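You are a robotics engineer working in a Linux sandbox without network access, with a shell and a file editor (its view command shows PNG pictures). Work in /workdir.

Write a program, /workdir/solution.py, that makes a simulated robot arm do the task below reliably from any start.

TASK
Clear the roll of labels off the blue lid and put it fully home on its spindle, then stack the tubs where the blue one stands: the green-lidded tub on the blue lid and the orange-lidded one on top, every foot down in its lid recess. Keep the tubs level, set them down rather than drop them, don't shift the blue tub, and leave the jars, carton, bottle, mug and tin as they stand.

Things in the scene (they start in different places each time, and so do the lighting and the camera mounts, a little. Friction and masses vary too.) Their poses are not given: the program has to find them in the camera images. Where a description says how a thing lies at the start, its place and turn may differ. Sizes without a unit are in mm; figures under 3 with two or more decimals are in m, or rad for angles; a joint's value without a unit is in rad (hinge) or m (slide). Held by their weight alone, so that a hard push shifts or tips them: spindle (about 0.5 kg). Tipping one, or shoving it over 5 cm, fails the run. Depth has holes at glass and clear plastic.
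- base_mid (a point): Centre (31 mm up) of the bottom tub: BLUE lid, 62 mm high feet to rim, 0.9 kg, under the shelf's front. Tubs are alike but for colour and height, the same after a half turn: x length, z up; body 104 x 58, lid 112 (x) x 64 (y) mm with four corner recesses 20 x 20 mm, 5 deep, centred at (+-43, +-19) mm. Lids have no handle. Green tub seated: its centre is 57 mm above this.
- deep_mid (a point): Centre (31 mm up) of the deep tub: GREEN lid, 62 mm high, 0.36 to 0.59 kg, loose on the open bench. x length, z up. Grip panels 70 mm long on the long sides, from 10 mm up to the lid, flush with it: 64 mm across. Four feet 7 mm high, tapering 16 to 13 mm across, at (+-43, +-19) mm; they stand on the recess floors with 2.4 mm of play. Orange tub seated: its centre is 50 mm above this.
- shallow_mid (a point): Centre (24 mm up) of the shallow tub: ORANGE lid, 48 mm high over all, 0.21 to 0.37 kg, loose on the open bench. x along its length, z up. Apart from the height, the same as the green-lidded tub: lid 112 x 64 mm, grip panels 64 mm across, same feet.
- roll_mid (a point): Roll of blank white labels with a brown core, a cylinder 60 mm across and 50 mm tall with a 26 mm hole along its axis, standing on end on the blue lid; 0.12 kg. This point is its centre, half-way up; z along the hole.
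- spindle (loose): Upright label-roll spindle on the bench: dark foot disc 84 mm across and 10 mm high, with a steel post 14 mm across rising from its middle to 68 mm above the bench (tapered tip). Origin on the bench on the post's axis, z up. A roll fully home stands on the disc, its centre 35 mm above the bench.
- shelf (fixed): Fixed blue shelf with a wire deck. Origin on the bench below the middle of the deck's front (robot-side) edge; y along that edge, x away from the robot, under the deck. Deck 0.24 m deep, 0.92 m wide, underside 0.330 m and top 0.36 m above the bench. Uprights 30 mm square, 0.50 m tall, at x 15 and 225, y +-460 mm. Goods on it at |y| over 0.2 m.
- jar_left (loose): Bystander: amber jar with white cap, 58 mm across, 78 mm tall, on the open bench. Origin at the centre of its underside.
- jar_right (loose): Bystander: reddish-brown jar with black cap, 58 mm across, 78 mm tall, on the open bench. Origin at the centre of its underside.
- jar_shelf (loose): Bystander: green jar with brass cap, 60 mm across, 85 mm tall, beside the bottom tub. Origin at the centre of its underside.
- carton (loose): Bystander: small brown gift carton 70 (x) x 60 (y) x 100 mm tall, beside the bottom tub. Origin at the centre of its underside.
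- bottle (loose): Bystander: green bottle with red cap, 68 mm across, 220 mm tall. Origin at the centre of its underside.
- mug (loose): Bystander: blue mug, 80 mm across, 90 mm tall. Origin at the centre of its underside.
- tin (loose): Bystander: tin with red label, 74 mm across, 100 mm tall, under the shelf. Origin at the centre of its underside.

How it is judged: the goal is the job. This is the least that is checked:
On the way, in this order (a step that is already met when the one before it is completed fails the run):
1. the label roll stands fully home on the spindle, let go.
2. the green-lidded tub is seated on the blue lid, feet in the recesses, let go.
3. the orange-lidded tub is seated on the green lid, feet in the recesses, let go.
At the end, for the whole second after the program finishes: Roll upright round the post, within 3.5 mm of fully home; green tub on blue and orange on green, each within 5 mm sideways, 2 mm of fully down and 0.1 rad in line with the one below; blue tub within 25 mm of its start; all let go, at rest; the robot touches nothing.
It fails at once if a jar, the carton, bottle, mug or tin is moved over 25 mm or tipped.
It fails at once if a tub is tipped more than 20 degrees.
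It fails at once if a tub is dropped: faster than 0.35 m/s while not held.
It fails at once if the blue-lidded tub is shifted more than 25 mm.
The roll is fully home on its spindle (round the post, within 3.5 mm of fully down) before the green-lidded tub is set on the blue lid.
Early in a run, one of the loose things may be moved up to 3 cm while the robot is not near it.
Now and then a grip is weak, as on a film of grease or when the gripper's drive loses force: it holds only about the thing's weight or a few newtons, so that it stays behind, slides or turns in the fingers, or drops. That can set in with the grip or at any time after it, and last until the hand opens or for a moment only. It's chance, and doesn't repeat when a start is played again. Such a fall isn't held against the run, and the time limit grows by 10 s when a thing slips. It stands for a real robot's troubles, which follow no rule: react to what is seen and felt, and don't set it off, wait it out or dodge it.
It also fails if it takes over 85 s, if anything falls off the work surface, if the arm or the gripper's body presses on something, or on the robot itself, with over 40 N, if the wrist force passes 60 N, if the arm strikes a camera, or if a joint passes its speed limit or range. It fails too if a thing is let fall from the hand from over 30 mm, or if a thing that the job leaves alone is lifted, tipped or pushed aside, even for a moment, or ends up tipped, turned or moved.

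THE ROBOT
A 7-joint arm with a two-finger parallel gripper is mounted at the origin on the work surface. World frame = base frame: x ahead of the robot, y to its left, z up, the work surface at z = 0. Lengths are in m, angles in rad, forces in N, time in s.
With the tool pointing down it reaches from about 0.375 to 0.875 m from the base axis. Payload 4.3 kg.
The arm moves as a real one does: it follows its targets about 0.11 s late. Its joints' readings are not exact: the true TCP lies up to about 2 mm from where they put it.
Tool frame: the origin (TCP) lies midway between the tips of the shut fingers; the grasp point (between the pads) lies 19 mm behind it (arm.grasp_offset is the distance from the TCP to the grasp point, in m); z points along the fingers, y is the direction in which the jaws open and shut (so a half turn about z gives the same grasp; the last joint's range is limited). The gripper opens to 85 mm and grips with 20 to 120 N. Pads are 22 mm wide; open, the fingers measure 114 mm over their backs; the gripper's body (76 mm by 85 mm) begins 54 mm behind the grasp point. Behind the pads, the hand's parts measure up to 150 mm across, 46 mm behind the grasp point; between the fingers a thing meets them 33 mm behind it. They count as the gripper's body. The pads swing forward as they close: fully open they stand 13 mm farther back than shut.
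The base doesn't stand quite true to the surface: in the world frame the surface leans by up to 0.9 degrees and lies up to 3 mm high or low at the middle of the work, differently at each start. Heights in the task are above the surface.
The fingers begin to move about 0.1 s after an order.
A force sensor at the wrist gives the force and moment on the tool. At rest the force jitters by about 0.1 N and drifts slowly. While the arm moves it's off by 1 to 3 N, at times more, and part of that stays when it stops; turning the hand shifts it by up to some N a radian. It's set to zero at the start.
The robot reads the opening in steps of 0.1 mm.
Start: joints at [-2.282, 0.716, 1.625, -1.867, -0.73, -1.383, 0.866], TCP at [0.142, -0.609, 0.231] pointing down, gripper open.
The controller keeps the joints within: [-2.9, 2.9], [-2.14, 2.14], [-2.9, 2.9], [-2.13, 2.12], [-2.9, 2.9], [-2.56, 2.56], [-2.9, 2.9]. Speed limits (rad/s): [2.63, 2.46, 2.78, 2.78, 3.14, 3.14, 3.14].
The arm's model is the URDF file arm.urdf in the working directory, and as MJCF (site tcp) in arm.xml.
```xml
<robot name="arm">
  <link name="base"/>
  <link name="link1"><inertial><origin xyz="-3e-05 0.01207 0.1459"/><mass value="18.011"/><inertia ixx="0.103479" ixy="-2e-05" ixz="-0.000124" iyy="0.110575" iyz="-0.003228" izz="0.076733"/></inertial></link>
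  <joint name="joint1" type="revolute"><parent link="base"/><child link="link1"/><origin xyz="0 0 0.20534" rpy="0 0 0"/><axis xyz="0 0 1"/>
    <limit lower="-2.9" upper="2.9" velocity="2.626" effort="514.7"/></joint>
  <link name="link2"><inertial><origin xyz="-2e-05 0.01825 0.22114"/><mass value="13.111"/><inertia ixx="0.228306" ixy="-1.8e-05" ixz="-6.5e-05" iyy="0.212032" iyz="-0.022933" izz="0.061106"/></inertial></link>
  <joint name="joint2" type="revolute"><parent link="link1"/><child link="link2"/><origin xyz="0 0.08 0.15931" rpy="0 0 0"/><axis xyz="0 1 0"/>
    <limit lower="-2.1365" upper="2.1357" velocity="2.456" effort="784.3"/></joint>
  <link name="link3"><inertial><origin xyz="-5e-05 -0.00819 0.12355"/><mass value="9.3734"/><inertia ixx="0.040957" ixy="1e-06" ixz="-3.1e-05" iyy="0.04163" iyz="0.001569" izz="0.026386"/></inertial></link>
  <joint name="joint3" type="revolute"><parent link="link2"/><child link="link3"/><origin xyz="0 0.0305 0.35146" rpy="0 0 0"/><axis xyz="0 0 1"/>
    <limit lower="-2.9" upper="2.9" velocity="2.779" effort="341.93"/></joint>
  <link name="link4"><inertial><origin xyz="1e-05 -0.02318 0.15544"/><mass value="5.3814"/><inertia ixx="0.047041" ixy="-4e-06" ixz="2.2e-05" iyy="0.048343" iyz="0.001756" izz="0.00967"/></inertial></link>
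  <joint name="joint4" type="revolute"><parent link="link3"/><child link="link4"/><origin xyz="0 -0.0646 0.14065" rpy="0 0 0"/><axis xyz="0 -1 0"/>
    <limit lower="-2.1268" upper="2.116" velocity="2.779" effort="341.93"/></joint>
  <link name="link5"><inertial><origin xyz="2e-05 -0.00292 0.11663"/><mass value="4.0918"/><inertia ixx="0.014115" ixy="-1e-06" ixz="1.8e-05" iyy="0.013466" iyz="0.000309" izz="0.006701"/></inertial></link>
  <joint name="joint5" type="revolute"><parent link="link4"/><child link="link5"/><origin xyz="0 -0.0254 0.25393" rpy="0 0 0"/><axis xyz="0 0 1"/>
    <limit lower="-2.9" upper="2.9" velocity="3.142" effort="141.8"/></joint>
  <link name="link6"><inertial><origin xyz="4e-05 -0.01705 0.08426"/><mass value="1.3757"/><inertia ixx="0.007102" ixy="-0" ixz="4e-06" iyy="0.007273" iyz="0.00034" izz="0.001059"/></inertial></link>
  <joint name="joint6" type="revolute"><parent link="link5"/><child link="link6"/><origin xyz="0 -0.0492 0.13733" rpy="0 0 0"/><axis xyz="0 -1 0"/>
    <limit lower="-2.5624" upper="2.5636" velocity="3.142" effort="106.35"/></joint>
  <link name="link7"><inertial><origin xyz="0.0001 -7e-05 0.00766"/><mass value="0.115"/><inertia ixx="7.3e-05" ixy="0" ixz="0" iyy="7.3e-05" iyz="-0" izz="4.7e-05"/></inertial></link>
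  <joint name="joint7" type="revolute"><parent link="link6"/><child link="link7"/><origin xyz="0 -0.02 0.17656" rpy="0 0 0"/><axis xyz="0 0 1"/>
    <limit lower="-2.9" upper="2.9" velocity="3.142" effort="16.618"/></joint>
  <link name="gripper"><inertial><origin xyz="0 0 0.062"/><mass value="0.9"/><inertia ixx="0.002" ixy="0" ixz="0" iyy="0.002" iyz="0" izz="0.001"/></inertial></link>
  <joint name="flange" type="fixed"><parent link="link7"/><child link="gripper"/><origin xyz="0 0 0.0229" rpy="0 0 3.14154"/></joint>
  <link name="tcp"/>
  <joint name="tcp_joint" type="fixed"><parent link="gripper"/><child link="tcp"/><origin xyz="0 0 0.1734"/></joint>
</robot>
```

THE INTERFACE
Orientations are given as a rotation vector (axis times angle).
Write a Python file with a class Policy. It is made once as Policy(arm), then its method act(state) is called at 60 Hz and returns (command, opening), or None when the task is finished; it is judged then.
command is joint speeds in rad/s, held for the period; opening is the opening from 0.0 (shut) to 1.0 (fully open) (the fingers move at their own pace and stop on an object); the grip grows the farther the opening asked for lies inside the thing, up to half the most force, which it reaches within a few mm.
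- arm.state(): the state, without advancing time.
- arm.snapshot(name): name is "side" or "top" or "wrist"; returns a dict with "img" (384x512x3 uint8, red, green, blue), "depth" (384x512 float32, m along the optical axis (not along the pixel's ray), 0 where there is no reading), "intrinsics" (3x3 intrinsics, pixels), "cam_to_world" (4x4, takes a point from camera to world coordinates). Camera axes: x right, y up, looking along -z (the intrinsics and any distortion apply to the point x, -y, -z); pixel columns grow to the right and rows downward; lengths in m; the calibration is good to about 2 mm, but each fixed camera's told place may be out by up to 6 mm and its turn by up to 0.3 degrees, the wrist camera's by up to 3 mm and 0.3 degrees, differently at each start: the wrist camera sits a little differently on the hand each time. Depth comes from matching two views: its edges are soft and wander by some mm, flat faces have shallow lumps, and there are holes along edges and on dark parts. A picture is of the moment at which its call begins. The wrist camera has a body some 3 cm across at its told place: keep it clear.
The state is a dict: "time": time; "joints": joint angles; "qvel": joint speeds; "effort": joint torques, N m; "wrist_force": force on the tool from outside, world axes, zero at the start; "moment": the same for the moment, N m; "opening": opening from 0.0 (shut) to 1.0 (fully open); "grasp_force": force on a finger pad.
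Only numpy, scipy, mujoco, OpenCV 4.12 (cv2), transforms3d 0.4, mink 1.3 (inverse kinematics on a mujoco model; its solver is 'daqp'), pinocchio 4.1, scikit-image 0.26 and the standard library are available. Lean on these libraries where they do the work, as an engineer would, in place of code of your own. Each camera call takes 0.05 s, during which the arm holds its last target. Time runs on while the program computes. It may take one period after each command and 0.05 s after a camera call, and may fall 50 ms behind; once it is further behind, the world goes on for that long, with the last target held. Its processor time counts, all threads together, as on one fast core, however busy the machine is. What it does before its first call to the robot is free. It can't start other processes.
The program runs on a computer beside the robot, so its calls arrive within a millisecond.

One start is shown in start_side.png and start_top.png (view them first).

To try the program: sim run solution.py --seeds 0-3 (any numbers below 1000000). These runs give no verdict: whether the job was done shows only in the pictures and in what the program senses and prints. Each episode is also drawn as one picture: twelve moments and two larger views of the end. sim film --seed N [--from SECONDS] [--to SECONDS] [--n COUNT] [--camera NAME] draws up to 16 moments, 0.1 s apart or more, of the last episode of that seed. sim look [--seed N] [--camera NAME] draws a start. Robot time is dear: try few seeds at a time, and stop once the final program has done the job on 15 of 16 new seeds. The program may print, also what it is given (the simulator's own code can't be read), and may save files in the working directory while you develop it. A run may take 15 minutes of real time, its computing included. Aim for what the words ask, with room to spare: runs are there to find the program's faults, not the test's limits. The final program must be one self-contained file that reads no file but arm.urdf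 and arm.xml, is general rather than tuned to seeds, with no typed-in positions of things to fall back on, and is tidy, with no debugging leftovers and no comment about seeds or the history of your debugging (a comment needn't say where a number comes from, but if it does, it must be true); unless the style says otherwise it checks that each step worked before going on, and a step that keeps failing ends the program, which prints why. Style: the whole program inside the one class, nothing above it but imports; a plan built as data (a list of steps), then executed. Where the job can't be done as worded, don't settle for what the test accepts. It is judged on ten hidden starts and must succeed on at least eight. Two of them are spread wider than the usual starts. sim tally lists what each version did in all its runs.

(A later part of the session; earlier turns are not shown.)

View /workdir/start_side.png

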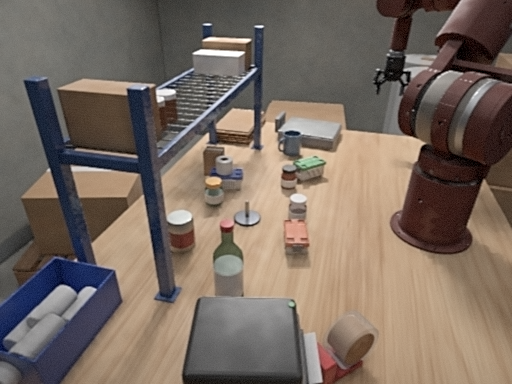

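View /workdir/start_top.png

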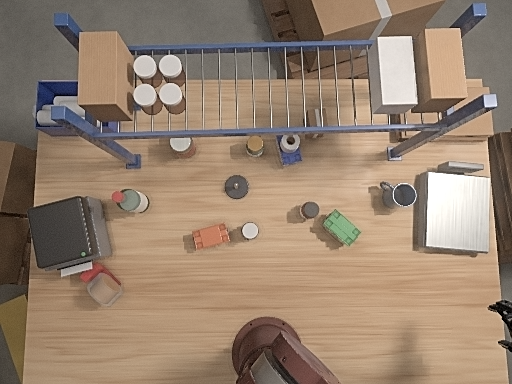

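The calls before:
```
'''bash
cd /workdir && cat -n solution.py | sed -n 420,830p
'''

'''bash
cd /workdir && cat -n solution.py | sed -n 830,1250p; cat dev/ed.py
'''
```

```text
   420	            if not self.gripping():
   421	                raise self.Fault("the grip was lost")
   422	        touch = self.tool_now()[2, 3]
   423	        for rise in (.002, .002, .002, .0005):
   424	            self.pose[2] = touch + rise
   425	            yield self.step_to(self.solve(self.pose, self.joints))
   426	        return touch - goal[2]
   427	
   428	    def squeeze(self, name):
   429	        """Close on a thing. Closing pads swing forward and press it down, so they tighten slowly,
   430	        and only once the hand has begun to rise."""
   431	        width = self.SIZE[name][1] / self.STROKE
   432	        yield from self.wait(.25)
   433	        yield from self.set_fingers(width + .02)
   434	        lowest, unloaded = self.tool_now()[2, 3], self.state["wrist_force"][2]
   435	        self.pose[2] = lowest + .001
   436	        for _ in range(2 * self.RATE):
   437	            self.pose[2] += .005 / self.RATE
   438	            yield self.step_to(self.solve(self.pose, self.joints))
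   439	            height = self.tool_now()[2, 3]
   440	            lowest = min(lowest, height)
   441	            if (height > lowest + .0002 or self.opening > width) and self.state["wrist_force"][2] - unloaded < 8.:
   442	                self.opening -= .15 / self.RATE
   443	            if self.opening < width - .07:
   444	                break
   445	        self.opening = width - .15
   446	        yield from self.wait(.1)
   447	
   448	    def let_go(self):
   449	        """Open the fingers and back away."""
   450	        if self.held:
   451	            self.things[self.held.name] = self.tool_now() @ self.held.grip
   452	        name, self.held = self.held and self.held.name, None
   453	        yield from self.set_fingers(self.OPEN)
   454	        self.map_obstacles(without=name)
   455	        yield from self.line(self.way_out(self.pose, self.STANDOFF))
   456	
   457	    def set_fingers(self, opening):
   458	        self.opening = opening
   459	        yield from self.wait(.15)
   460	        for _ in range(30):
   461	            before = self.state["opening"]
   462	            yield from self.wait(.05)
   463	            if abs(self.state["opening"] - before) < .003:
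   464	                return
   465	
   466	    def gripping(self):
   467	        return self.state["opening"] * self.STROKE > self.SIZE[self.held.name][1] - .008
   468	
   469	    def measure_grip(self, wrist):
   470	        """Update the held thing's pose in the hand, where it can only slide and turn between the pads."""
   471	        seen = self.fit(wrist, self.held.name, wrist.tool @ self.held.grip, "y")
   472	        if seen is None:
   473	            raise self.Fault("it is not where it should be in the hand")
   474	        self.held.grip = np.linalg.inv(wrist.tool) @ seen
   475	
   476	    # ------------------------------------------------------------------ choosing hand poses
   477	
   478	    def grasp_on(self, name, tilt, slide=0.):
   479	        """Hand pose in the thing's frame: pads `slide` from its middle, knuckles clear of its top."""
   480	        knuckles = .052 * np.cos(tilt) - .0195 * abs(np.sin(tilt))
   481	        depth = .028 if name == "roll" else min(.029, knuckles - .006)
   482	        return np.array([slide + .02 * np.sin(tilt), -self.jaw_offset, -depth, 0, tilt])
   483	
   484	    def symmetries(self, name, pose, like=None):
   485	        """The poses that look the same as this one and that leave the jaw axis level."""
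   486	        if name in self.TUBS:
   487	            return [pose, pose @ self.upright((0, 0, 0), np.pi)]
   488	        if pose[2, 2] > .7:
   489	            yaws = np.radians(np.arange(-75, 190, 15)) if like is None else [like[3]]
   490	            return [pose @ self.upright((0, 0, 0), a - np.arctan2(pose[1, 0], pose[0, 0])) for a in yaws]
   491	        half = self.SIZE[name][2] / 2
   492	        middle, lying = pose[:3, 3] - half * pose[:3, 2], []
   493	        for axis in np.array([1, -1])[:, None] * pose[:3, 2] * (1, 1, 0):
   494	            axis /= np.linalg.norm(axis)
   495	            frame = np.eye(4)
   496	            frame[:3] = np.c_[(0, 0, -1), np.cross(axis, (0, 0, -1)), axis, middle + half * axis]
   497	            lying.append(frame)
   498	        return lying
   499	
   500	    def grasps(self, name, tilt, slide, like=None):
   501	        local = self.tool(self.grasp_on(name, tilt, slide))
   502	        return [self.hand_pose(copy @ local, like) for copy in self.symmetries(name, self.things[name], like)]
   503	
   504	    def sink(self, name):
   505	        """How far a thing goes down between meeting its base and being home."""
   506	        return self.POST_LENGTH if name == "roll" else self.RECESS_DEPTH
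   507	
   508	    def home(self, name, base):
   509	        """Where a thing stands when it is seated on its base."""
   510	        rise = self.SIZE[name][2] - (self.RECESS_DEPTH if name in self.TUBS else 0)
   511	        return self.things[base] @ self.upright((0, 0, rise), 0)
   512	
   513	    def seats(self, name, base, grip, like=None):
   514	        return [self.hand_pose(copy @ np.linalg.inv(grip), like, grip)
   515	                for copy in self.symmetries(name, self.home(name, base), like)]
   516	
   517	    def best_seat(self, name, base, grip):
   518	        """The room and the hand pose for seating a thing; among equals, the least turn from here."""
   519	        def passage(pose):
   520	            return [pose, self.raised(pose, self.HOVER + self.sink(name))]
   521	
   522	        best = (-1., None)
   523	        for seat in sorted(self.seats(name, base, grip), key=lambda pose: abs(pose[3] - self.pose[3])):
   524	            enough = min(self.ROOM, self.clearance([seat])[0])
   525	            if enough > best[0] + .001:
   526	                option = self.postured(seat, passage, self.SWIVELS[:3], enough)
   527	                best = option if option[0] > best[0] + .001 else best
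   528	        return best
   529	
   530	    def tilts_for(self, name, base):
   531	        """The tilts with which the thing can be put on its base, with the room each leaves there."""
   532	        self.map_obstacles(without=name)
   533	        tilts = self.TILTS if name in self.TUBS else self.ROLL_TILTS
   534	        rooms = {tilt: self.best_seat(name, base, np.linalg.inv(self.tool(self.grasp_on(name, tilt))))[0]
   535	                 for tilt in tilts}
   536	        most = max(rooms.values())
   537	        if most < self.TIGHT:
   538	            raise self.Fault(f"no room for the hand at the {base}")
   539	        return {tilt: room for tilt, room in rooms.items() if room >= .75 * most}
   540	
   541	    def best_grasp(self, name, tilts, slides=(0.,), swivels=SWIVELS[:3]):
   542	        """The grasp with the most room; among equals, the earliest listed and the least turned."""
   543	        def passage(pose):
   544	            standoff = self.way_out(pose, self.STANDOFF)
   545	            return [pose, self.raised(pose, self.HOVER), (pose + standoff) / 2, standoff]
   546	
   547	        self.map_obstacles(without=name)
   548	        bearing = np.arctan2(*self.things[name][1::-1, 3])
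   549	        best = None
   550	        for slide, (tilt, limit) in itertools.product(slides, tilts.items()):
   551	            for pose in sorted(self.grasps(name, tilt, slide), key=lambda p: abs(p[3] - bearing)):
   552	                floor = best.room + .002 if best else self.TIGHT
   553	                shunned = any(np.all(np.abs(pose - end)[:5] < (.012, .012, .012, .1, .1)) for end in self.dead_ends)
   554	                facing_back = pose[3] - bearing > np.pi - 1.6 * pose[4]
   555	                limit_here = min(limit, self.clearance([pose])[0])
   556	                if shunned or facing_back or abs(pose[4]) > .9 or limit_here <= floor:
   557	                    continue
   558	                room, pose = self.postured(pose, passage, swivels, limit_here)
   559	                if room > floor:
   560	                    best = SimpleNamespace(pose=pose, standoff=passage(pose)[-1], tilt=tilt, slide=slide, room=room)
   561	        return best
   562	
   563	    def open_spot(self, tilt):
   564	        """The hand pose and the pose of the held thing for setting it down in the open."""
   565	        name, grip = self.held.name, self.held.grip
   566	        here = (self.tool(self.pose) @ grip)[:2, 3]
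   567	        spots = [here] + [r * np.array([np.cos(a), np.sin(a)])
   568	                          for r in np.arange(.42, .6, .035) for a in np.arange(-.7, .71, .07)]
   569	        options = [(xy, np.arctan2(xy[1], xy[0]) + turn + flip, flip)
   570	                   for xy in spots for turn in np.radians([0, 25, 50, 75]) for flip in (0, np.pi)
   571	                   if all(np.linalg.norm(xy - end[:2]) > .09 for end in self.dead_ends)]
   572	        options.sort(key=lambda o: np.linalg.norm(o[0] - here) + .05 * (abs(o[1] - self.pose[3]) + o[2]))
   573	        swivels = sorted(self.SWIVELS, key=lambda swivel: abs(swivel - self.pose[5]))[:3]
   574	        best_room, best = self.TIGHT, None
   575	        for xy, yaw, flip in options:
   576	            place = self.upright([*xy, self.SIZE[name][2]], yaw)
   577	            down = self.hand_pose(place @ np.linalg.inv(grip), None, grip)
   578	            again = self.hand_pose(place @ self.upright((0, 0, 0), flip) @ self.tool(self.grasp_on(name, tilt)))
   579	            room = min(self.clearance([down], carrying=True)[0], self.clearance([again])[0])
   580	            if room > best_room:
   581	                closer = again * (.98, .98, 1, 1, 1, 1)
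   582	                room = min(room, self.rate([again, closer, self.raised(closer, self.STANDOFF)], least=best_room))
   583	            if room > best_room:
   584	                room, down = self.postured(down, lambda p: [p, self.raised(p, self.STANDOFF)], swivels, room)
   585	            if room > best_room:
   586	                best_room, best = room, (down, place)
   587	            if best_room >= .9 * self.ROOM:
   588	                break
   589	        if best is None:
   590	            raise self.Fault("no open spot to set it down")
   591	        return best
   592	
   593	    def postured(self, pose, passage, swivels, enough=ROOM):
   594	        """The room on a passage through a hand pose, and that pose, with the best elbow swivel."""
   595	        options = []
   596	        for swivel in swivels:
   597	            trial = np.r_[pose[:5], swivel]
   598	            room = min(enough, self.rate(passage(trial))) if self.rate([trial]) > 0 else -1.
   599	            options.append((room, trial))
   600	            if room >= enough - .001:
   601	                break
   602	        return max(options, key=lambda option: option[0])
   603	
   604	    def way_out(self, pose, distance):
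   605	        """Straight up, or back along the fingers where that is clearer."""
   606	        ends = (self.raised(pose, distance), self.backed(pose, distance))
   607	        return max(ends, key=lambda end: self.rate([(pose + end) / 2, end], planning=False))
   608	
   609	    def open_air(self, y):
   610	        """A point above the clutter and in front of the shelf."""
   611	        front = (self.shelf @ (0, y - self.shelf[1, 3], 0, 1))[0]
   612	        return np.array([max(front - .13, .49), y, .27])
   613	
   614	    def lookout(self, y):
   615	        point = self.open_air(y)
   616	        pose = np.r_[point, np.arctan2(y, point[0]) + .1, np.radians(20)]
   617	        room, pose = self.postured(pose, lambda p: [p], self.SWIVELS[:3])
   618	        if room < self.TIGHT:
   619	            raise self.Fault("there is no clear pose to look from")
   620	        return pose
   621	
   622	    @staticmethod
   623	    def nearest(poses, pose):
   624	        return min(poses, key=lambda other: np.abs(other - pose).sum())
   625	
   626	    @staticmethod
   627	    def raised(pose, height):
   628	        return pose + (0, 0, height, 0, 0, 0)
   629	
   630	    def backed(self, pose, distance):
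   631	        return pose - np.r_[distance * self.tool(pose)[:3, 2], 0, 0, 0]
   632	
   633	    # ------------------------------------------------------------------ frames and kinematics
   634	
   635	    @staticmethod
   636	    def upright(position, yaw):
   637	        c, s = np.cos(yaw), np.sin(yaw)
   638	        x, y, z = position
   639	        return np.array([[c, -s, 0, x], [s, c, 0, y], [0, 0, 1, z], [0, 0, 0, 1.]])
   640	
   641	    @staticmethod
   642	    def apply(frame, points):
   643	        return points @ frame[:3, :3].T + frame[:3, 3]
   644	
   645	    @staticmethod
   646	    def tool(pose):
   647	        x, y, z, yaw, tilt = pose[:5]
   648	        cy, sy, ct, st = np.cos(yaw), np.sin(yaw), np.cos(tilt), np.sin(tilt)
   649	        return np.array([[-cy * ct, -sy, cy * st, x], [-sy * ct, cy, sy * st, y], [-st, 0, -ct, z], [0, 0, 0, 1]])
   650	
   651	    def hand_pose(self, tool, like=None, grip=None):
   652	        """The hand pose nearest a tool frame, in the posture of `like`, keeping a held thing in place."""
   653	        near, swivel = (np.arctan2(tool[1, 3], tool[0, 3]) + 1.6, self.SWIVELS[0]) if like is None else like[[3, 5]]
   654	        heading = near + (np.arctan2(-tool[0, 1], tool[1, 1]) - near + np.pi) % (2 * np.pi) - np.pi
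   655	        pose = np.r_[tool[:3, 3], heading, np.arctan2(-tool[2, 0], -tool[2, 2]), swivel]
   656	        if grip is not None:
   657	            foot = grip @ (0, 0, -self.SIZE[self.held.name][2] if self.held else 0, 1)
   658	            pose[:3] += ((tool - self.tool(pose)) @ foot)[:3]
   659	        return pose
   660	
   661	    def tool_at(self, joints):
   662	        self.config.update(joints)
   663	        return np.linalg.inv(self.bench) @ self.config.get_transform_frame_to_world("tcp", "site").as_matrix()
   664	
   665	    def tool_now(self):
   666	        return self.tool_at(self.state["joints"])
   667	
   668	    def solve(self, pose, seed=None, planning=False):
   669	        """Joint angles for a hand pose, or None if it is out of reach or the wrist is nearly straight.
   670	
   671	        When planning, the margins leave scope for the corrections that a closer look brings."""
   672	        target, swivel = self.bench @ self.tool(pose), pose[5]
   673	        if seed is None:
   674	            wrist = target[:2, 3] - .37 * target[:2, 2]
   675	            bearing = np.arctan2(wrist[1], wrist[0])
   676	            seed = np.array([bearing - .55 * swivel, .6 - .55 * swivel, swivel, -1.7, .3 - 1.1 * swivel, -1.,
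   677	                             2.9 + .8 * swivel - .7 * (pose[3] - bearing)])
   678	        self.config.update(seed)
   679	        self.tcp_task.set_target(mink.SE3.from_matrix(target))
   680	        self.swivel_task.set_target(np.full(7, swivel))
   681	        margin, bend = (np.array([.1, .1, .1, .07, .15, .1, .15]), .4) if planning else (.025, .2)
   682	        for _ in range(14):
   683	            step = mink.solve_ik(self.config, [self.tcp_task, self.swivel_task], 1., "daqp", 1e-6, limits=[])
   684	            size = np.abs(step).max()
   685	            self.config.integrate_inplace(step, min(1., .5 / max(size, 1e-9)))
   686	            if size < .004:
   687	                joints = self.config.q
   688	                inside = np.all(np.abs(joints) < self.model.jnt_range[:, 1] - margin)
   689	                return joints if inside and joints[5] < -bend and joints[3] < -bend else None
   690	        return None
   691	
   692	    def solve_path(self, poses, joints):
   693	        path = [joints]
   694	        for pose in poses[1:]:
   695	            path.append(self.solve(pose, path[-1]))
   696	            if path[-1] is None:
   697	                return None
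   698	        return np.array(path)
   699	
   700	    # ------------------------------------------------------------------ clearance
   701	
   702	    def outline(self, name, step):
   703	        """Points on the top and bottom faces of a thing, in its own frame."""
   704	        length, width, height = self.SIZE[name]
   705	        axes = [np.linspace(-size / 2, size / 2, int(size / step) + 2) for size in (length, width)]
   706	        points = np.array(list(itertools.product(*axes, (0, -height))))
   707	        if name not in self.TUBS:
   708	            points[:, :2] /= np.maximum(1, np.linalg.norm(points[:, :2], axis=1) / (width / 2))[:, None]
   709	        return points
   710	
   711	    def map_obstacles(self, without=None):
   712	        """Turn the clutter and the known things into columns standing on the bench."""
   713	        neighbours = cKDTree(self.clutter).query(self.clutter, [4], distance_upper_bound=.01)[0]
   714	        parts = [self.clutter[np.isfinite(neighbours[:, 0])]]
   715	        for name, pose in self.things.items():
   716	            if name != without:
   717	                parts.append(self.apply(pose, self.outline(name, .004)))
   718	                if name == "spindle":
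   719	                    parts.append(self.apply(pose, np.array([[0, 0, self.POST_LENGTH]])))
   720	        points, cell = np.vstack(parts), .005
   721	        corner = points[:, :2].min(axis=0) - .04
   722	        index = np.round((points[:, :2] - corner) / cell).astype(int)
   723	        top = np.zeros(index.max(axis=0) + 9, np.float32)
   724	        np.maximum.at(top, tuple(index.T), points[:, 2])
   725	        # Of the glass bottle only the cap has depth: widen tall things by its shoulder.
   726	        shoulder = cv2.getStructuringElement(cv2.MORPH_ELLIPSE, (11, 11))
   727	        top = np.maximum(top, cv2.dilate(np.where(top > .19, top, 0), shoulder))
   728	        top = ndimage.grey_closing(top, 3)
   729	        foot = ndimage.grey_erosion(top, 3)
   730	        cells = np.argwhere(top > .005)
   731	        top, foot = top[tuple(cells.T)], foot[tuple(cells.T)]
   732	        layers = [np.c_[corner + cells * cell, top - drop][top - drop >= foot]
   733	                  for drop in np.arange(0, self.CLUTTER_TOP, .008)]
   734	        self.obstacles = cKDTree(np.vstack(layers), balanced_tree=False)
   735	
   736	    def gaps(self, centres, radii):
   737	        """Distance from each sphere to the clutter and to the shelf's deck, goods and uprights."""
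   738	        reach = radii.max() + 2 * self.ROOM
   739	        gap = self.obstacles.query(centres, distance_upper_bound=reach)[0]
   740	        local = self.apply(np.linalg.inv(self.shelf), centres)
   741	        local[..., 1] = np.abs(local[..., 1])
   742	        for low, high in (((0, 0, .33), (.24, .475, .36)), ((self.goods_front, .2, .36), (.24, .475, .53)),
   743	                          ((0, .445, 0), (.03, .475, .5))):
   744	            gap = np.minimum(gap, np.linalg.norm(local - np.clip(local, low, high), axis=-1))
   745	        return gap - radii
   746	
   747	    def clearance(self, poses, carrying=False):
   748	        """Room round the hand, and what it carries, at each pose."""
   749	        spheres = self.hand
   750	        if carrying and self.held:
   751	            load = self.apply(self.held.grip, self.outline(self.held.name, .033))
   752	            spheres = np.vstack([spheres, np.c_[load, np.full(len(load), .003)]])
   753	        centres = np.array([self.apply(self.tool(pose), spheres[:, :3]) for pose in poses])
   754	        return self.gaps(centres, spheres[:, 3]).min(axis=1)
   755	
   756	    def body_clearance(self, joints):
   757	        """Room round the arm and the hand."""
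   758	        centres, radii = [self.apply(self.tool_at(joints), self.hand[:, :3])], [self.hand[:, 3]]
   759	        to_bench = np.linalg.inv(self.bench)
   760	        for link, spheres in self.LINKS.items():
   761	            body = self.config.data.body(link)
   762	            centres.append(self.apply(to_bench, spheres[:, :3] @ body.xmat.reshape(3, 3).T + body.xpos))
   763	            radii.append(spheres[:, 3])
   764	        return self.gaps(np.vstack(centres), np.concatenate(radii)).min()
   765	
   766	    def rate(self, poses, planning=True, least=0.):
   767	        """The smallest room at some hand poses, capped at ROOM; negative if one is out of reach.
   768	
   769	        The search stops at the first pose with less than `least`."""
   770	        room, joints = self.ROOM, None
   771	        for pose in poses:
   772	            joints = self.solve(pose, joints, planning)
   773	            if joints is None:
   774	                return -1.
   775	            room = min(room, self.body_clearance(joints))
   776	            if room < least:
   777	                break
   778	        return room
   779	
   780	    # ------------------------------------------------------------------ motion
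   781	
   782	    def travel(self, goal, blame=None):
   783	        """Go to a hand pose. If there is no way, the grasp pose `blame` is not chosen again."""
   784	        for stops in self.itineraries(goal):
   785	            paths = []
   786	            for start, end in zip([self.pose] + stops, stops):
   787	                paths.append(self.route(start, paths[-1][-1] if paths else self.joints, end))
   788	                if paths[-1] is None:
   789	                    break
   790	            else:
   791	                for path, stop in zip(paths, stops):
   792	                    yield from self.follow(path, speed=.4 if self.held else .6)
   793	                    self.pose = stop.copy()
   794	                return
   795	        if blame is not None:
   796	            self.dead_ends.append(blame)
   797	        raise self.NoWay("no clear way there")
   798	
   799	    def itineraries(self, goal):
   800	        """Straight to the goal, or else by a stop in the open where the hand can turn."""
   801	        yield [goal]
   802	        for y in (np.clip(goal[1], -.2, .2), 0):
   803	            place = self.open_air(y) - (0, 0, .06)
   804	            before, after = np.r_[place, self.pose[3:]], np.r_[place, goal[3:]]
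   805	            for stops in ([before], [after], [before, after]):
   806	                if all(self.rate([stop]) >= self.ROOM for stop in stops):
   807	                    yield stops + [goal]
   808	
   809	    def route(self, start, joints, goal):
   810	        """Joint waypoints along the first candidate curve that is clear and within reach, or None."""
   811	        ends = np.maximum(self.clearance([start, goal], carrying=True) - .003, -.003)
   812	        least = .7 * max(0., min(self.rate([end], planning=False) for end in (start, goal))) - .001
   813	        narrow = []
   814	        for curve in self.curves(start, goal):
   815	            away = np.linalg.norm(curve[:, None, :3] - curve[[0, -1], :3], axis=2)
   816	            wanted = np.minimum(1.25 * self.ROOM, (ends + .15 * away).min(axis=1))
   817	            room = self.clearance(curve, carrying=True)
   818	            spare = (room - wanted).min()
   819	            if spare >= 0 and (path := self.clear_path(curve, joints, least)) is not None:
   820	                return path
   821	            if spare < 0 and np.all(room > np.minimum(wanted, wanted / 2)):
   822	                narrow.append((spare, curve))
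   823	        narrow.sort(key=lambda option: -option[0])
   824	        paths = (self.clear_path(curve, joints, least) for _, curve in narrow[:30])
   825	        return next((path for path in paths if path is not None), None)
   826	
   827	    def curves(self, start, goal):
   828	        """Candidate ways, short ones first, thinning out among the long ones."""
   829	        bends = np.array([(x, 0, z) for x in (0, -.08, -.17, .08) for z in (0, .07, .14, .22, .3)]
   830	                         + [(0, y, z) for y in (-.13, .13) for z in (.04, .16)])
```

```text
   830	                         + [(0, y, z) for y in (-.13, .13) for z in (.04, .16)])
   831	        timings = np.array([(1 / 3, 2 / 3), (.85, 1), (0, .15)])
   832	        swivel_timings = 3 if abs(goal[5] - start[5]) > .01 else 1
   833	        first, second, turn, swivel = np.indices((len(bends), len(bends), 3, swivel_timings)).reshape(4, -1)
   834	        along = np.c_[np.where(first, .08, 1 / 3), np.where(second, .92, 2 / 3)]
   835	        inner = start + np.stack([along] * 3 + [timings[turn]] * 2 + [timings[swivel]], axis=-1) * (goal - start)
   836	        inner[..., :3] += bends[np.c_[first, second]]
   837	        s = np.linspace(0, 1, 21)[:, None]
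   838	        curves = (1 - s) ** 3 * start + 3 * s * (1 - s) * np.c_[1 - s, s] @ inner + s ** 3 * goal
   839	        steps = np.diff(curves, axis=1) * (1, 1, 1, .1, .1, .1)
   840	        cost = np.linalg.norm(steps, axis=2).sum(axis=1) + 4 * np.abs(steps).max(axis=(1, 2))
   841	        if self.held:
   842	            # A load should not pass over a bystander when there is a short way round.
   843	            beneath = cKDTree(self.clutter[::4, :2]).query(curves[:, ::2, :2], distance_upper_bound=.05)[0]
   844	            cost += .3 * np.isfinite(beneath).mean(axis=1)
   845	        return curves[np.argsort(cost)[np.unique(np.geomspace(1, len(cost), 300).astype(int)) - 1]]
   846	
   847	    def clear_path(self, curve, joints, least):
   848	        """Joint waypoints for a curve, or None unless the whole arm keeps `least` room on it."""
   849	        if self.rate(curve[4:-1:4], planning=False, least=least) < least:
   850	            return None
   851	        path = self.solve_path(curve, joints)
   852	        if path is None or np.abs(np.diff(path, axis=0)).max() > .5:
   853	            return None
   854	        return path if min(map(self.body_clearance, path[1:-1])) >= least else None
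   855	
   856	    def line(self, goal, speed=.25, max_force=20.):
   857	        path = self.solve_path(np.linspace(self.pose, goal, 5), self.joints)
   858	        if path is None:
   859	            raise self.Fault("the move is out of reach")
   860	        yield from self.follow(path, speed, max_force)
   861	        self.pose = goal.copy()
   862	
   863	    def follow(self, path, speed, max_force=20.):
   864	        """Run through joint waypoints from rest to rest, stopping on a knock or a lost grip."""
   865	        knots = np.linspace(0, 1, len(path))
   866	        spline = CubicSpline(knots, np.c_[path, [self.tool_at(joints)[:3, 3] for joints in path]])
   867	
   868	        def sample(count):
   869	            t = (np.arange(count) + .5) / count
   870	            pace = np.sin(np.pi / 2 * np.minimum(1, np.minimum(t, 1 - t) / .35))
   871	            return spline(np.r_[0, np.cumsum(pace) / pace.sum()])
   872	
   873	        velocity = np.diff(sample(60), axis=0) * 60
   874	        acceleration = np.diff(velocity, axis=0) * 60
   875	        duration = max((np.abs(velocity[:, :7]) / (.7 * self.JOINT_SPEED)).max(),
   876	                       np.linalg.norm(velocity[:, 7:], axis=1).max() / speed,
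   877	                       np.sqrt(np.abs(acceleration[:, :7]).max() / 8.),
   878	                       np.sqrt(np.linalg.norm(acceleration[:, 7:], axis=1).max() / 2.), .05)
   879	        calm = np.array(self.state["wrist_force"])
   880	        for joints in sample(int(np.ceil(duration * self.RATE)))[1:, :7]:
   881	            yield self.step_to(joints)
   882	            force = self.state["wrist_force"]
   883	            if np.linalg.norm(force - calm) > max_force and np.linalg.norm(force) > np.linalg.norm(calm):
   884	                yield from self.halt()
   885	                raise self.Fault("the hand met something")
   886	            if self.held and not self.gripping():
   887	                raise self.Fault("the grip was lost")
   888	
   889	    def halt(self):
   890	        """Draw the joint target back to where the arm is."""
   891	        for joints in np.linspace(self.joints, self.state["joints"], 11)[1:]:
   892	            yield self.step_to(joints)
   893	
   894	    def step_to(self, joints):
   895	        if joints is None:
   896	            raise self.Fault("the move is out of reach")
   897	        command = (joints - self.joints) * self.RATE
   898	        self.joints = np.array(joints)
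   899	        return command
   900	
   901	    def wait(self, seconds):
   902	        for _ in range(max(1, round(seconds * self.RATE))):
   903	            yield np.zeros(7)
   904	
   905	    def settle(self):
   906	        """Wait for the arm to catch up with its target."""
   907	        yield from self.wait(.15)
   908	        for _ in range(6):
   909	            if np.linalg.norm(self.tool_now()[:3, 3] - self.pose[:3]) < .0012:
   910	                return
   911	            yield from self.wait(.05)
   912	
   913	    # ------------------------------------------------------------------ seeing
   914	
   915	    def view(self, camera):
   916	        """A picture with a bench-frame point and two colour ratios for each pixel."""
   917	        shot = self.arm.snapshot(camera)
   918	        depth, lens = shot["depth"], shot["intrinsics"]
   919	        to_bench = self.top_fix if camera == "top" else np.linalg.inv(self.bench)
   920	        frame = to_bench @ shot["cam_to_world"] @ np.diag([1., -1, -1, 1])
   921	        rows, columns = np.indices(depth.shape, dtype=np.float32)
   922	        rays = cv2.merge([(columns - np.float32(lens[0, 2])) / np.float32(lens[0, 0]) * depth,
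   923	                          (rows - np.float32(lens[1, 2])) / np.float32(lens[1, 1]) * depth, depth])
   924	        red, green, blue = cv2.split(cv2.log(cv2.blur(shot["img"].astype(np.float32), (3, 3)) + 4))
   925	        tool = self.tool_now() if camera == "top" else to_bench @ shot["cam_to_world"] @ np.linalg.inv(self.camera)
   926	        spread = cv2.morphologyEx(depth, cv2.MORPH_GRADIENT, np.ones((3, 3)))
   927	        x, y, z = cv2.split(cv2.transform(rays, (np.linalg.inv(tool) @ frame)[:3]))
   928	        fingers = (np.abs(x) < .024) & (np.abs(y) > self.state["opening"] * self.STROKE / 2 - .004)
   929	        hand = (depth > 0) & (z < .004) & (np.abs(y) < .09) & (fingers | (np.abs(x) < .055) & (z < -.075))
   930	        return SimpleNamespace(camera=camera, frame=frame, lens=lens, depth=depth, tool=tool, hand=hand,
   931	                               located=set(),
   932	                               points=cv2.transform(rays, frame[:3]), valid=depth > 0,
   933	                               smooth=(depth > 0) & (spread < .035 * depth),
   934	                               warm=red - green, yellow=green - blue, lit=green > np.log(24))
   935	
   936	    def coloured(self, view, name, slack=0.):
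   937	        warm_low, warm_high, yellow_low, yellow_high = self.COLOUR[name] + slack * np.array([-1, 1, -1, 1])
   938	        return (view.lit & (view.warm > warm_low) & (view.warm < warm_high)
   939	                & (view.yellow > yellow_low) & (view.yellow < yellow_high))
   940	
   941	    @staticmethod
   942	    def in_reach(points):
   943	        radius = np.hypot(points[..., 0], points[..., 1])
   944	        return (radius > .25) & (radius < .95) & (points[..., 0] > 0)
   945	
   946	    def levelling(self, view):
   947	        """The small motion that brings the bench, as this view has it, to z = 0."""
   948	        points = view.points[::4, ::4][view.smooth[::4, ::4]].astype(float)
   949	        points = points[self.in_reach(points)]
   950	        design, plane = np.c_[points[:, :2], np.ones(len(points))], np.zeros(3)
   951	        for band in (.03, .012, .005, .004):
   952	            flat = np.abs(points[:, 2] - design @ plane) < band
   953	            plane = np.linalg.lstsq(design[flat], points[flat, 2], rcond=None)[0]
   954	        pivot = points[flat].mean(axis=0)
   955	        level = np.eye(4)
   956	        level[:3, :3] = Rotation.from_rotvec([-plane[1], plane[0], 0]).as_matrix()
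   957	        level[:3, 3] = pivot * (1, 1, 0) - level[:3, :3] @ pivot
   958	        return level
   959	
   960	    def locate_shelf(self, top):
   961	        """Find the shelf's frame, from its front beam and uprights, and the front of its goods."""
   962	        points = top.points[top.smooth & self.coloured(top, "blue")].astype(float)
   963	        beam = points[(points[:, 2] > .335) & (points[:, 2] < .37) & (np.abs(points[:, 1]) < .35)]
   964	        if len(beam) < 50:
   965	            raise self.Fault("the shelf is not in sight")
   966	        beam = beam[beam[:, 0] < np.percentile(beam[:, 0], 5) + .12]
   967	        slope, _ = np.polyfit(beam[:, 1], beam[:, 0], 1)
   968	        front = np.percentile(beam[:, 0] - slope * beam[:, 1], 5)
   969	        shelf = self.upright((front, 0, 0), -np.arctan(slope))
   970	        local = self.apply(np.linalg.inv(shelf), points)
   971	        posts = local[(np.abs(local[:, 0] - .015) < .03) & (local[:, 2] > .15) & (local[:, 2] < .3), 1]
   972	        sides = [np.median(side) - centre for side, centre in
   973	                 ((posts[posts > .3], .45), (posts[posts < -.3], -.45)) if len(side)]
   974	        self.shelf = shelf @ self.upright((0, np.mean(sides) if sides else 0, 0), 0)
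   975	        local = self.apply(np.linalg.inv(self.shelf), top.points[top.smooth])
   976	        goods = local[np.all(np.abs(local - (.1, 0, .49)) < (.15, .42, .11), axis=1), 0]
   977	        self.goods_front = np.percentile(goods, .5) - .005 if len(goods) else 0.
   978	
   979	    def look_around(self):
   980	        """Bring the clutter and the things still on the open bench up to date."""
   981	        for camera in ("top", "wrist"):
   982	            view = self.view(camera)
   983	            for name in self.LOOSE:
   984	                if not self.placed.intersection((name, "roll" if name == "spindle" else name)):
   985	                    self.spot(view, name)
   986	            self.absorb(view)
   987	
   988	    def absorb(self, view):
   989	        """Add what a view shows to the clutter, and drop the clutter that it sees through."""
   990	        seen = self.apply(np.linalg.inv(view.frame), self.clutter)
   991	        pixel = np.round((seen @ view.lens.T)[:, 1::-1] / np.maximum(seen[:, 2:], .01)).astype(int)
   992	        inside = np.all((pixel >= 0) & (pixel < view.depth.shape), axis=1) & (seen[:, 2] > .05)
   993	        nearest = cv2.erode(view.depth, np.ones((3, 3)))
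   994	        gone = np.zeros(len(seen), bool)
   995	        gone[inside] = nearest[tuple(pixel[inside].T)] > seen[inside, 2] + .015
   996	
   997	        height = view.points[..., 2]
   998	        overhead = cv2.dilate((view.valid & (height > self.CLUTTER_TOP)).astype(np.uint8), np.ones((5, 5))) > 0
   999	        use = view.smooth & ~overhead & (height > .018)
  1000	        stride = 1 if view.camera == "top" else 3
  1001	        fresh = view.points[::stride, ::stride][(use & ((view.depth < .6) | (stride == 1)))[::stride, ::stride]]
  1002	        fresh = fresh[self.in_reach(fresh)]
  1003	        in_tool = self.apply(np.linalg.inv(view.tool), fresh)
  1004	        fresh = fresh[np.any(np.abs(in_tool[:, :2]) > (.055, .09), axis=1) | (in_tool[:, 2] > .015)]
  1005	
  1006	        points = np.vstack([fresh, self.clutter[~gone]])
  1007	        keep = np.ones(len(points), bool)
  1008	        for name, pose in self.things.items():
  1009	            distance = self.box_distance(self.apply(np.linalg.inv(pose), points), name)
  1010	            keep &= distance > .011
  1011	            if name not in view.located:
  1012	                keep[:len(fresh)] &= distance[:len(fresh)] > .022
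  1013	        points = points[keep]
  1014	        voxels = np.round(points / .004).astype(np.int64) @ (1 << 20, 1 << 10, 1)
  1015	        self.clutter = points[np.unique(voxels, return_index=True)[1]]
  1016	
  1017	    def box_distance(self, local, name):
  1018	        """Roughly how far points in a thing's frame are from the space it takes up."""
  1019	        length, width, height = self.SIZE[name]
  1020	        x, y, z = np.moveaxis(local, -1, 0)
  1021	        if name in self.TUBS:
  1022	            aside = np.maximum(np.abs(x) - length / 2, np.abs(y) - width / 2)
  1023	        else:
  1024	            aside = np.hypot(x, y) - width / 2
  1025	        above = z - (self.POST_LENGTH if name == "spindle" else 0)
  1026	        return np.maximum(aside, np.maximum(above, -height - z))
  1027	
  1028	    def patches(self, points):
  1029	        """Groups of points that hang together when seen from above."""
  1030	        if not len(points):
  1031	            return
  1032	        index = np.round((points[:, :2] - points[:, :2].min(axis=0)) / .004).astype(int) + 2
  1033	        grid = np.zeros(index.max(axis=0) + 3, bool)
  1034	        grid[tuple(index.T)] = True
  1035	        labels = ndimage.label(ndimage.binary_dilation(grid), np.ones((3, 3)))[0][tuple(index.T)]
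  1036	        for label in np.flatnonzero(np.bincount(labels) >= 25):
  1037	            patch = points[labels == label]
  1038	            top = np.percentile(patch[:, 2], 85, method="nearest")
  1039	            face = np.abs(patch[:, 2] - top) < .011
  1040	            area = len(np.unique(index[labels == label][face] @ (1 << 10, 1))) * .004 ** 2
  1041	            yield patch[face], top, area
  1042	
  1043	    def spot(self, view, name, slack=0.):
  1044	        """Note a rough pose for a thing if the view shows a patch of its colour, size and height.
  1045	
  1046	        A thing that is still missing is sought again with a wider range of colour, as for glare."""
  1047	        length, width, height = self.SIZE[name]
  1048	        low, high = (.004, .02) if name == "spindle" else (height - .012, .18 if name == "orange" else .135)
  1049	        stride = 1 if view.camera == "top" else 2
  1050	        height_seen = view.points[..., 2]
  1051	        mask = view.valid & ~view.hand & self.coloured(view, name, slack) & (height_seen > low) & (height_seen < high)
  1052	        if name == "spindle":
  1053	            mask = cv2.morphologyEx(mask.astype(np.uint8), cv2.MORPH_OPEN, np.ones((3, 3))) > 0
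  1054	        points = view.points[::stride, ::stride][mask[::stride, ::stride]]
  1055	        points = points[self.in_reach(points)]
  1056	        if name in self.things:
  1057	            points = points[np.linalg.norm(points[:, :2] - self.things[name][:2, 3], axis=1) < .11]
  1058	        if name == "blue":
  1059	            return self.spot_blue(points)
  1060	        for tub in self.things.keys() & self.TUBS if name == "roll" else ():
  1061	            points = points[self.box_distance(self.apply(np.linalg.inv(self.things[tub]), points), tub) > .009]
  1062	        found = []
  1063	        for face, top, area in self.patches(points):
  1064	            centre, sides, angle = cv2.minAreaRect(face[:, :2] * 1000)
  1065	            long, short = max(sides) / 1000, min(sides) / 1000
  1066	            yaw = np.radians(angle) + (sides[0] < sides[1]) * np.pi / 2
  1067	            pose = self.upright([*np.array(centre) / 1000, top], yaw)
  1068	            if name == "roll":
  1069	                on_lid = np.linalg.norm(pose[:2, 3] - self.things["blue"][:2, 3]) < .06
  1070	                rise = top - on_lid * self.SIZE["blue"][2]
  1071	                whole = short > .042 or name not in self.things
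  1072	                fits = whole and .04 < long < .075 and area > .0008 and .043 < rise < .068
  1073	                ridge = face[face[:, 2] > top - .002, :2]
  1074	                if fits and rise > .055 and min(cv2.minAreaRect(ridge)[1]) < .04:
  1075	                    pose = self.lying_roll(ridge.astype(float), top)
  1076	            elif name == "spindle":
  1077	                fits = .055 < short and long < .1 and area > .002
  1078	            else:
  1079	                fits = abs(long - length) < .015 and abs(short - width) < .015 and area > .45 * length * width
  1080	            if fits:
  1081	                found.append((area, pose))
  1082	        if found:
  1083	            self.things[name] = max(found, key=lambda option: option[0])[1]
  1084	            view.located.add(name)
  1085	        elif name not in self.things and not slack:
  1086	            self.spot(view, name, .05 if name == "spindle" else .11)
  1087	
  1088	    def spot_blue(self, points):
  1089	        """The roll and the shelf hide the blue lid's far end, so it is placed by its near end."""
  1090	        local = self.apply(np.linalg.inv(self.shelf), points)
  1091	        local = local[(np.abs(local[:, 2] - self.SIZE["blue"][2]) < .012) & (np.abs(local[:, 1]) < .3)
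  1092	                      & (np.abs(local[:, 0]) < .13)]
  1093	        face, top, _ = max(self.patches(local), key=lambda patch: patch[2], default=(None, 0, 0))
  1094	        if face is not None:
  1095	            lid = local[np.all(np.abs(local[:, :2] - face[:, :2].mean(axis=0)) < (.11, .05), axis=1)]
  1096	            middle = np.percentile(lid[:, 0], 2) + self.SIZE["blue"][0] / 2, np.percentile(lid[:, 1], (3, 97)).mean()
  1097	            self.things["blue"] = self.shelf @ self.upright((*middle, top), 0)
  1098	
  1099	    def lying_roll(self, ridge, top):
  1100	        """Pose of the roll on its side: its axis runs along the ridge."""
  1101	        axis = np.r_[np.linalg.eigh(np.cov(ridge.T))[1][:, 1], 0]
  1102	        _, width, height = self.SIZE["roll"]
  1103	        pose = np.eye(4)
  1104	        end = np.r_[ridge.mean(axis=0), top - width / 2] + axis * height / 2
  1105	        pose[:3] = np.c_[(0, 0, -1), np.cross(axis, (0, 0, -1)), axis, end]
  1106	        return pose
  1107	
  1108	    def refine(self, wrist, name, turns, required=True):
  1109	        """Replace a thing's pose by the one that fits a close view."""
  1110	        seen = self.fit(wrist, name, self.things[name], turns)
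  1111	        if seen is not None:
  1112	            self.things[name] = seen
  1113	            wrist.located.add(name)
  1114	        elif required:
  1115	            del self.things[name]
  1116	            raise self.Fault(f"the {name} is not where it was thought to be")
  1117	
  1118	    def surface_distance(self, local, name):
  1119	        """Signed distance of points in a thing's frame from its surface."""
  1120	        x, y, z = np.abs(local[:, 0]), np.abs(local[:, 1]), local[:, 2]
  1121	        if name in self.TUBS:
  1122	            lid = np.maximum(np.maximum(x - .056, y - .032), z)
  1123	            recess = np.maximum(np.maximum(np.abs(x - .043), np.abs(y - .019)) - .01, -self.RECESS_DEPTH - z)
  1124	            return np.where(z < -.018, x - .052, np.maximum(lid, -recess))
  1125	        if name == "spindle":
  1126	            return np.where(np.hypot(x, y) > .034, np.hypot(x, y) - self.SIZE[name][0] / 2, z)
  1127	        return self.box_distance(local, name)
  1128	
  1129	    def evidence(self, view, name, pose, rough):
  1130	        """Points on the surface of a thing near this pose and, for a lid, pixels of its outline.
  1131	
  1132	        Upright faces take on the bench's colour, so they are chosen by their place alone."""
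  1133	        margin, height = .025 if rough else .007, self.SIZE[name][2]
  1134	        local = cv2.transform(view.points, np.linalg.inv(pose)[:3])
  1135	        x, y, z = cv2.split(local)
  1136	        eye = self.apply(np.linalg.inv(pose), view.frame[:3, 3])
  1137	        near = view.valid & (self.box_distance(local, name) < margin)
  1138	        solid = near & view.smooth & ~view.hand
  1139	        edge = np.empty((0, 2))
  1140	        if name == "spindle":
  1141	            # The near side of the disc's rim, and its top: the post is too thin for good depth.
  1142	            radius = np.hypot(x, y)
  1143	            facing = x * eye[0] + y * eye[1] > .2 * radius * np.linalg.norm(eye[:2])
  1144	            parts = [solid & facing & (radius > .03) & (np.abs(z + height / 2) < .0018),
  1145	                     solid & (radius > .02) & (radius < .033) & (np.abs(z) < .004)]
  1146	        elif name == "roll":
  1147	            solid &= (z > .012 - height) & (view.points[..., 2] > .012)
  1148	            parts = [solid & (np.hypot(x, y) > .017)]
  1149	        else:
  1150	            mask = self.coloured(view, name) & (cv2.dilate(near.astype(np.uint8), np.ones((9, 9))) > 0)
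  1151	            mask = cv2.morphologyEx(mask.astype(np.uint8), cv2.MORPH_OPEN, np.ones((3, 3)))
  1152	            parts = [solid & (cv2.erode(mask, np.ones((5, 5))) > 0) & (rough | (z > -.007))]
  1153	            if not rough:
  1154	                beside_latch = solid & (np.abs(np.abs(y) - .022) < .004) & (np.sign(eye[0]) * x > .047)
  1155	                parts.append(beside_latch & (z > .014 - height) & ((z > -.011) | (z < -.022)))
  1156	            edge = self.lid_outline(view, mask, (z > .004) & view.valid)
  1157	            if not rough:
  1158	                rays = (np.c_[edge, np.ones(len(edge))] @ np.linalg.inv(view.lens).T
  1159	                        @ (np.linalg.inv(pose) @ view.frame)[:3, :3].T)
  1160	                along = eye[0] - eye[2] * rays[:, 0] / rays[:, 2]
  1161	                edge = edge[np.sign(eye[0]) * along < .052]
  1162	        if parts[0].sum() < 40:
  1163	            return None, None
  1164	        return np.vstack([self.thin(view.points[part], 200) for part in parts]), self.thin(edge, 150)
  1165	
  1166	    @staticmethod
  1167	    def lid_outline(view, mask, above):
  1168	        """The mask's outline where it is convex (the latches notch it) and nothing stands in front."""
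  1169	        contours = cv2.findContours(mask, cv2.RETR_EXTERNAL, cv2.CHAIN_APPROX_NONE)[0]
  1170	        if not contours:
  1171	            return np.empty((0, 2))
  1172	        edge = max(contours, key=cv2.contourArea)[:, 0]
  1173	        convex = cv2.polylines(np.zeros_like(mask), [cv2.convexHull(edge)], True, 1, 3) > 0
  1174	        front = (above | view.hand) & (mask == 0)
  1175	        front[[0, -1]] = front[:, [0, -1]] = True
  1176	        hidden = cv2.dilate(front.astype(np.uint8), np.ones((11, 11))) > 0
  1177	        return edge[(convex & ~hidden)[edge[:, 1], edge[:, 0]]]
  1178	
  1179	    @staticmethod
  1180	    def thin(rows, count):
  1181	        return rows[::len(rows) // count + 1].astype(float)
  1182	
  1183	    def fit(self, view, name, pose, turns):
  1184	        """The pose that fits a wrist view, or None. `turns` names the axes it may have turned about."""
  1185	        corners = np.array(list(itertools.product((-.056, .056), (-.032, .032), (0, -self.LID_THICKNESS))))
  1186	        to_camera = np.linalg.inv(view.frame)
  1187	        free = np.array([True] * 3 + [axis in turns for axis in "xy"] + ["z" in turns and name in self.TUBS])
  1188	        scale = np.array([.001] * 3 + [.02] * 3)[free]
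  1189	
  1190	        def moved(change):
  1191	            twist, shift = np.zeros(6), np.eye(4)
  1192	            twist[free] = change * scale
  1193	            shift[:3, :3], shift[:3, 3] = cv2.Rodrigues(twist[3:])[0], twist[:3]
  1194	            return pose @ shift
  1195	
  1196	        def misfit(change):
  1197	            trial = moved(change)
  1198	            errors = [self.surface_distance((points - trial[:3, 3]) @ trial[:3, :3], name)]
  1199	            if len(edge):
  1200	                seen = self.apply(to_camera @ trial, corners)
  1201	                sides = ConvexHull((seen @ view.lens.T)[:, :2] / seen[:, 2:]).equations
  1202	                errors.append((edge @ sides[:, :2].T + sides[:, 2]).max(axis=1) * seen[:, 2].mean() / view.lens[0, 0])
  1203	            return np.concatenate(errors) / .0007
  1204	
  1205	        def residuals(change, rough):
  1206	            errors = misfit(change)
  1207	            soften = (1 + errors ** 2) ** .25 if rough else (1 + errors ** 2 / 4) ** .5
  1208	            return np.r_[errors / soften, change / 30]
  1209	
  1210	        for rough in (True, False, False):
  1211	            points, edge = self.evidence(view, name, pose, rough)
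  1212	            if points is None:
  1213	                return None
  1214	            change = least_squares(residuals, np.zeros(len(scale)), args=(rough,), ftol=1e-3, max_nfev=20).x
  1215	            quality = np.median(np.abs(misfit(change)))
  1216	            pose = moved(change)
  1217	        return pose if quality < 2. else None
def edit(*pairs):
    s=open('/workdir/solution.py').read()
    for a,b in zip(pairs[::2],pairs[1::2]):
        assert s.count(a)==1,(s.count(a),a)
        s=s.replace(a,b)
    open('/workdir/solution.py','w').write(s)
def between(a,b,new):
    s=open('/workdir/solution.py').read()
    assert s.count(a)==1,a
    i=s.index(a);j=s.index(b,i+1)
    open('/workdir/solution.py','w').write(s[:i]+new+s[j:])
```

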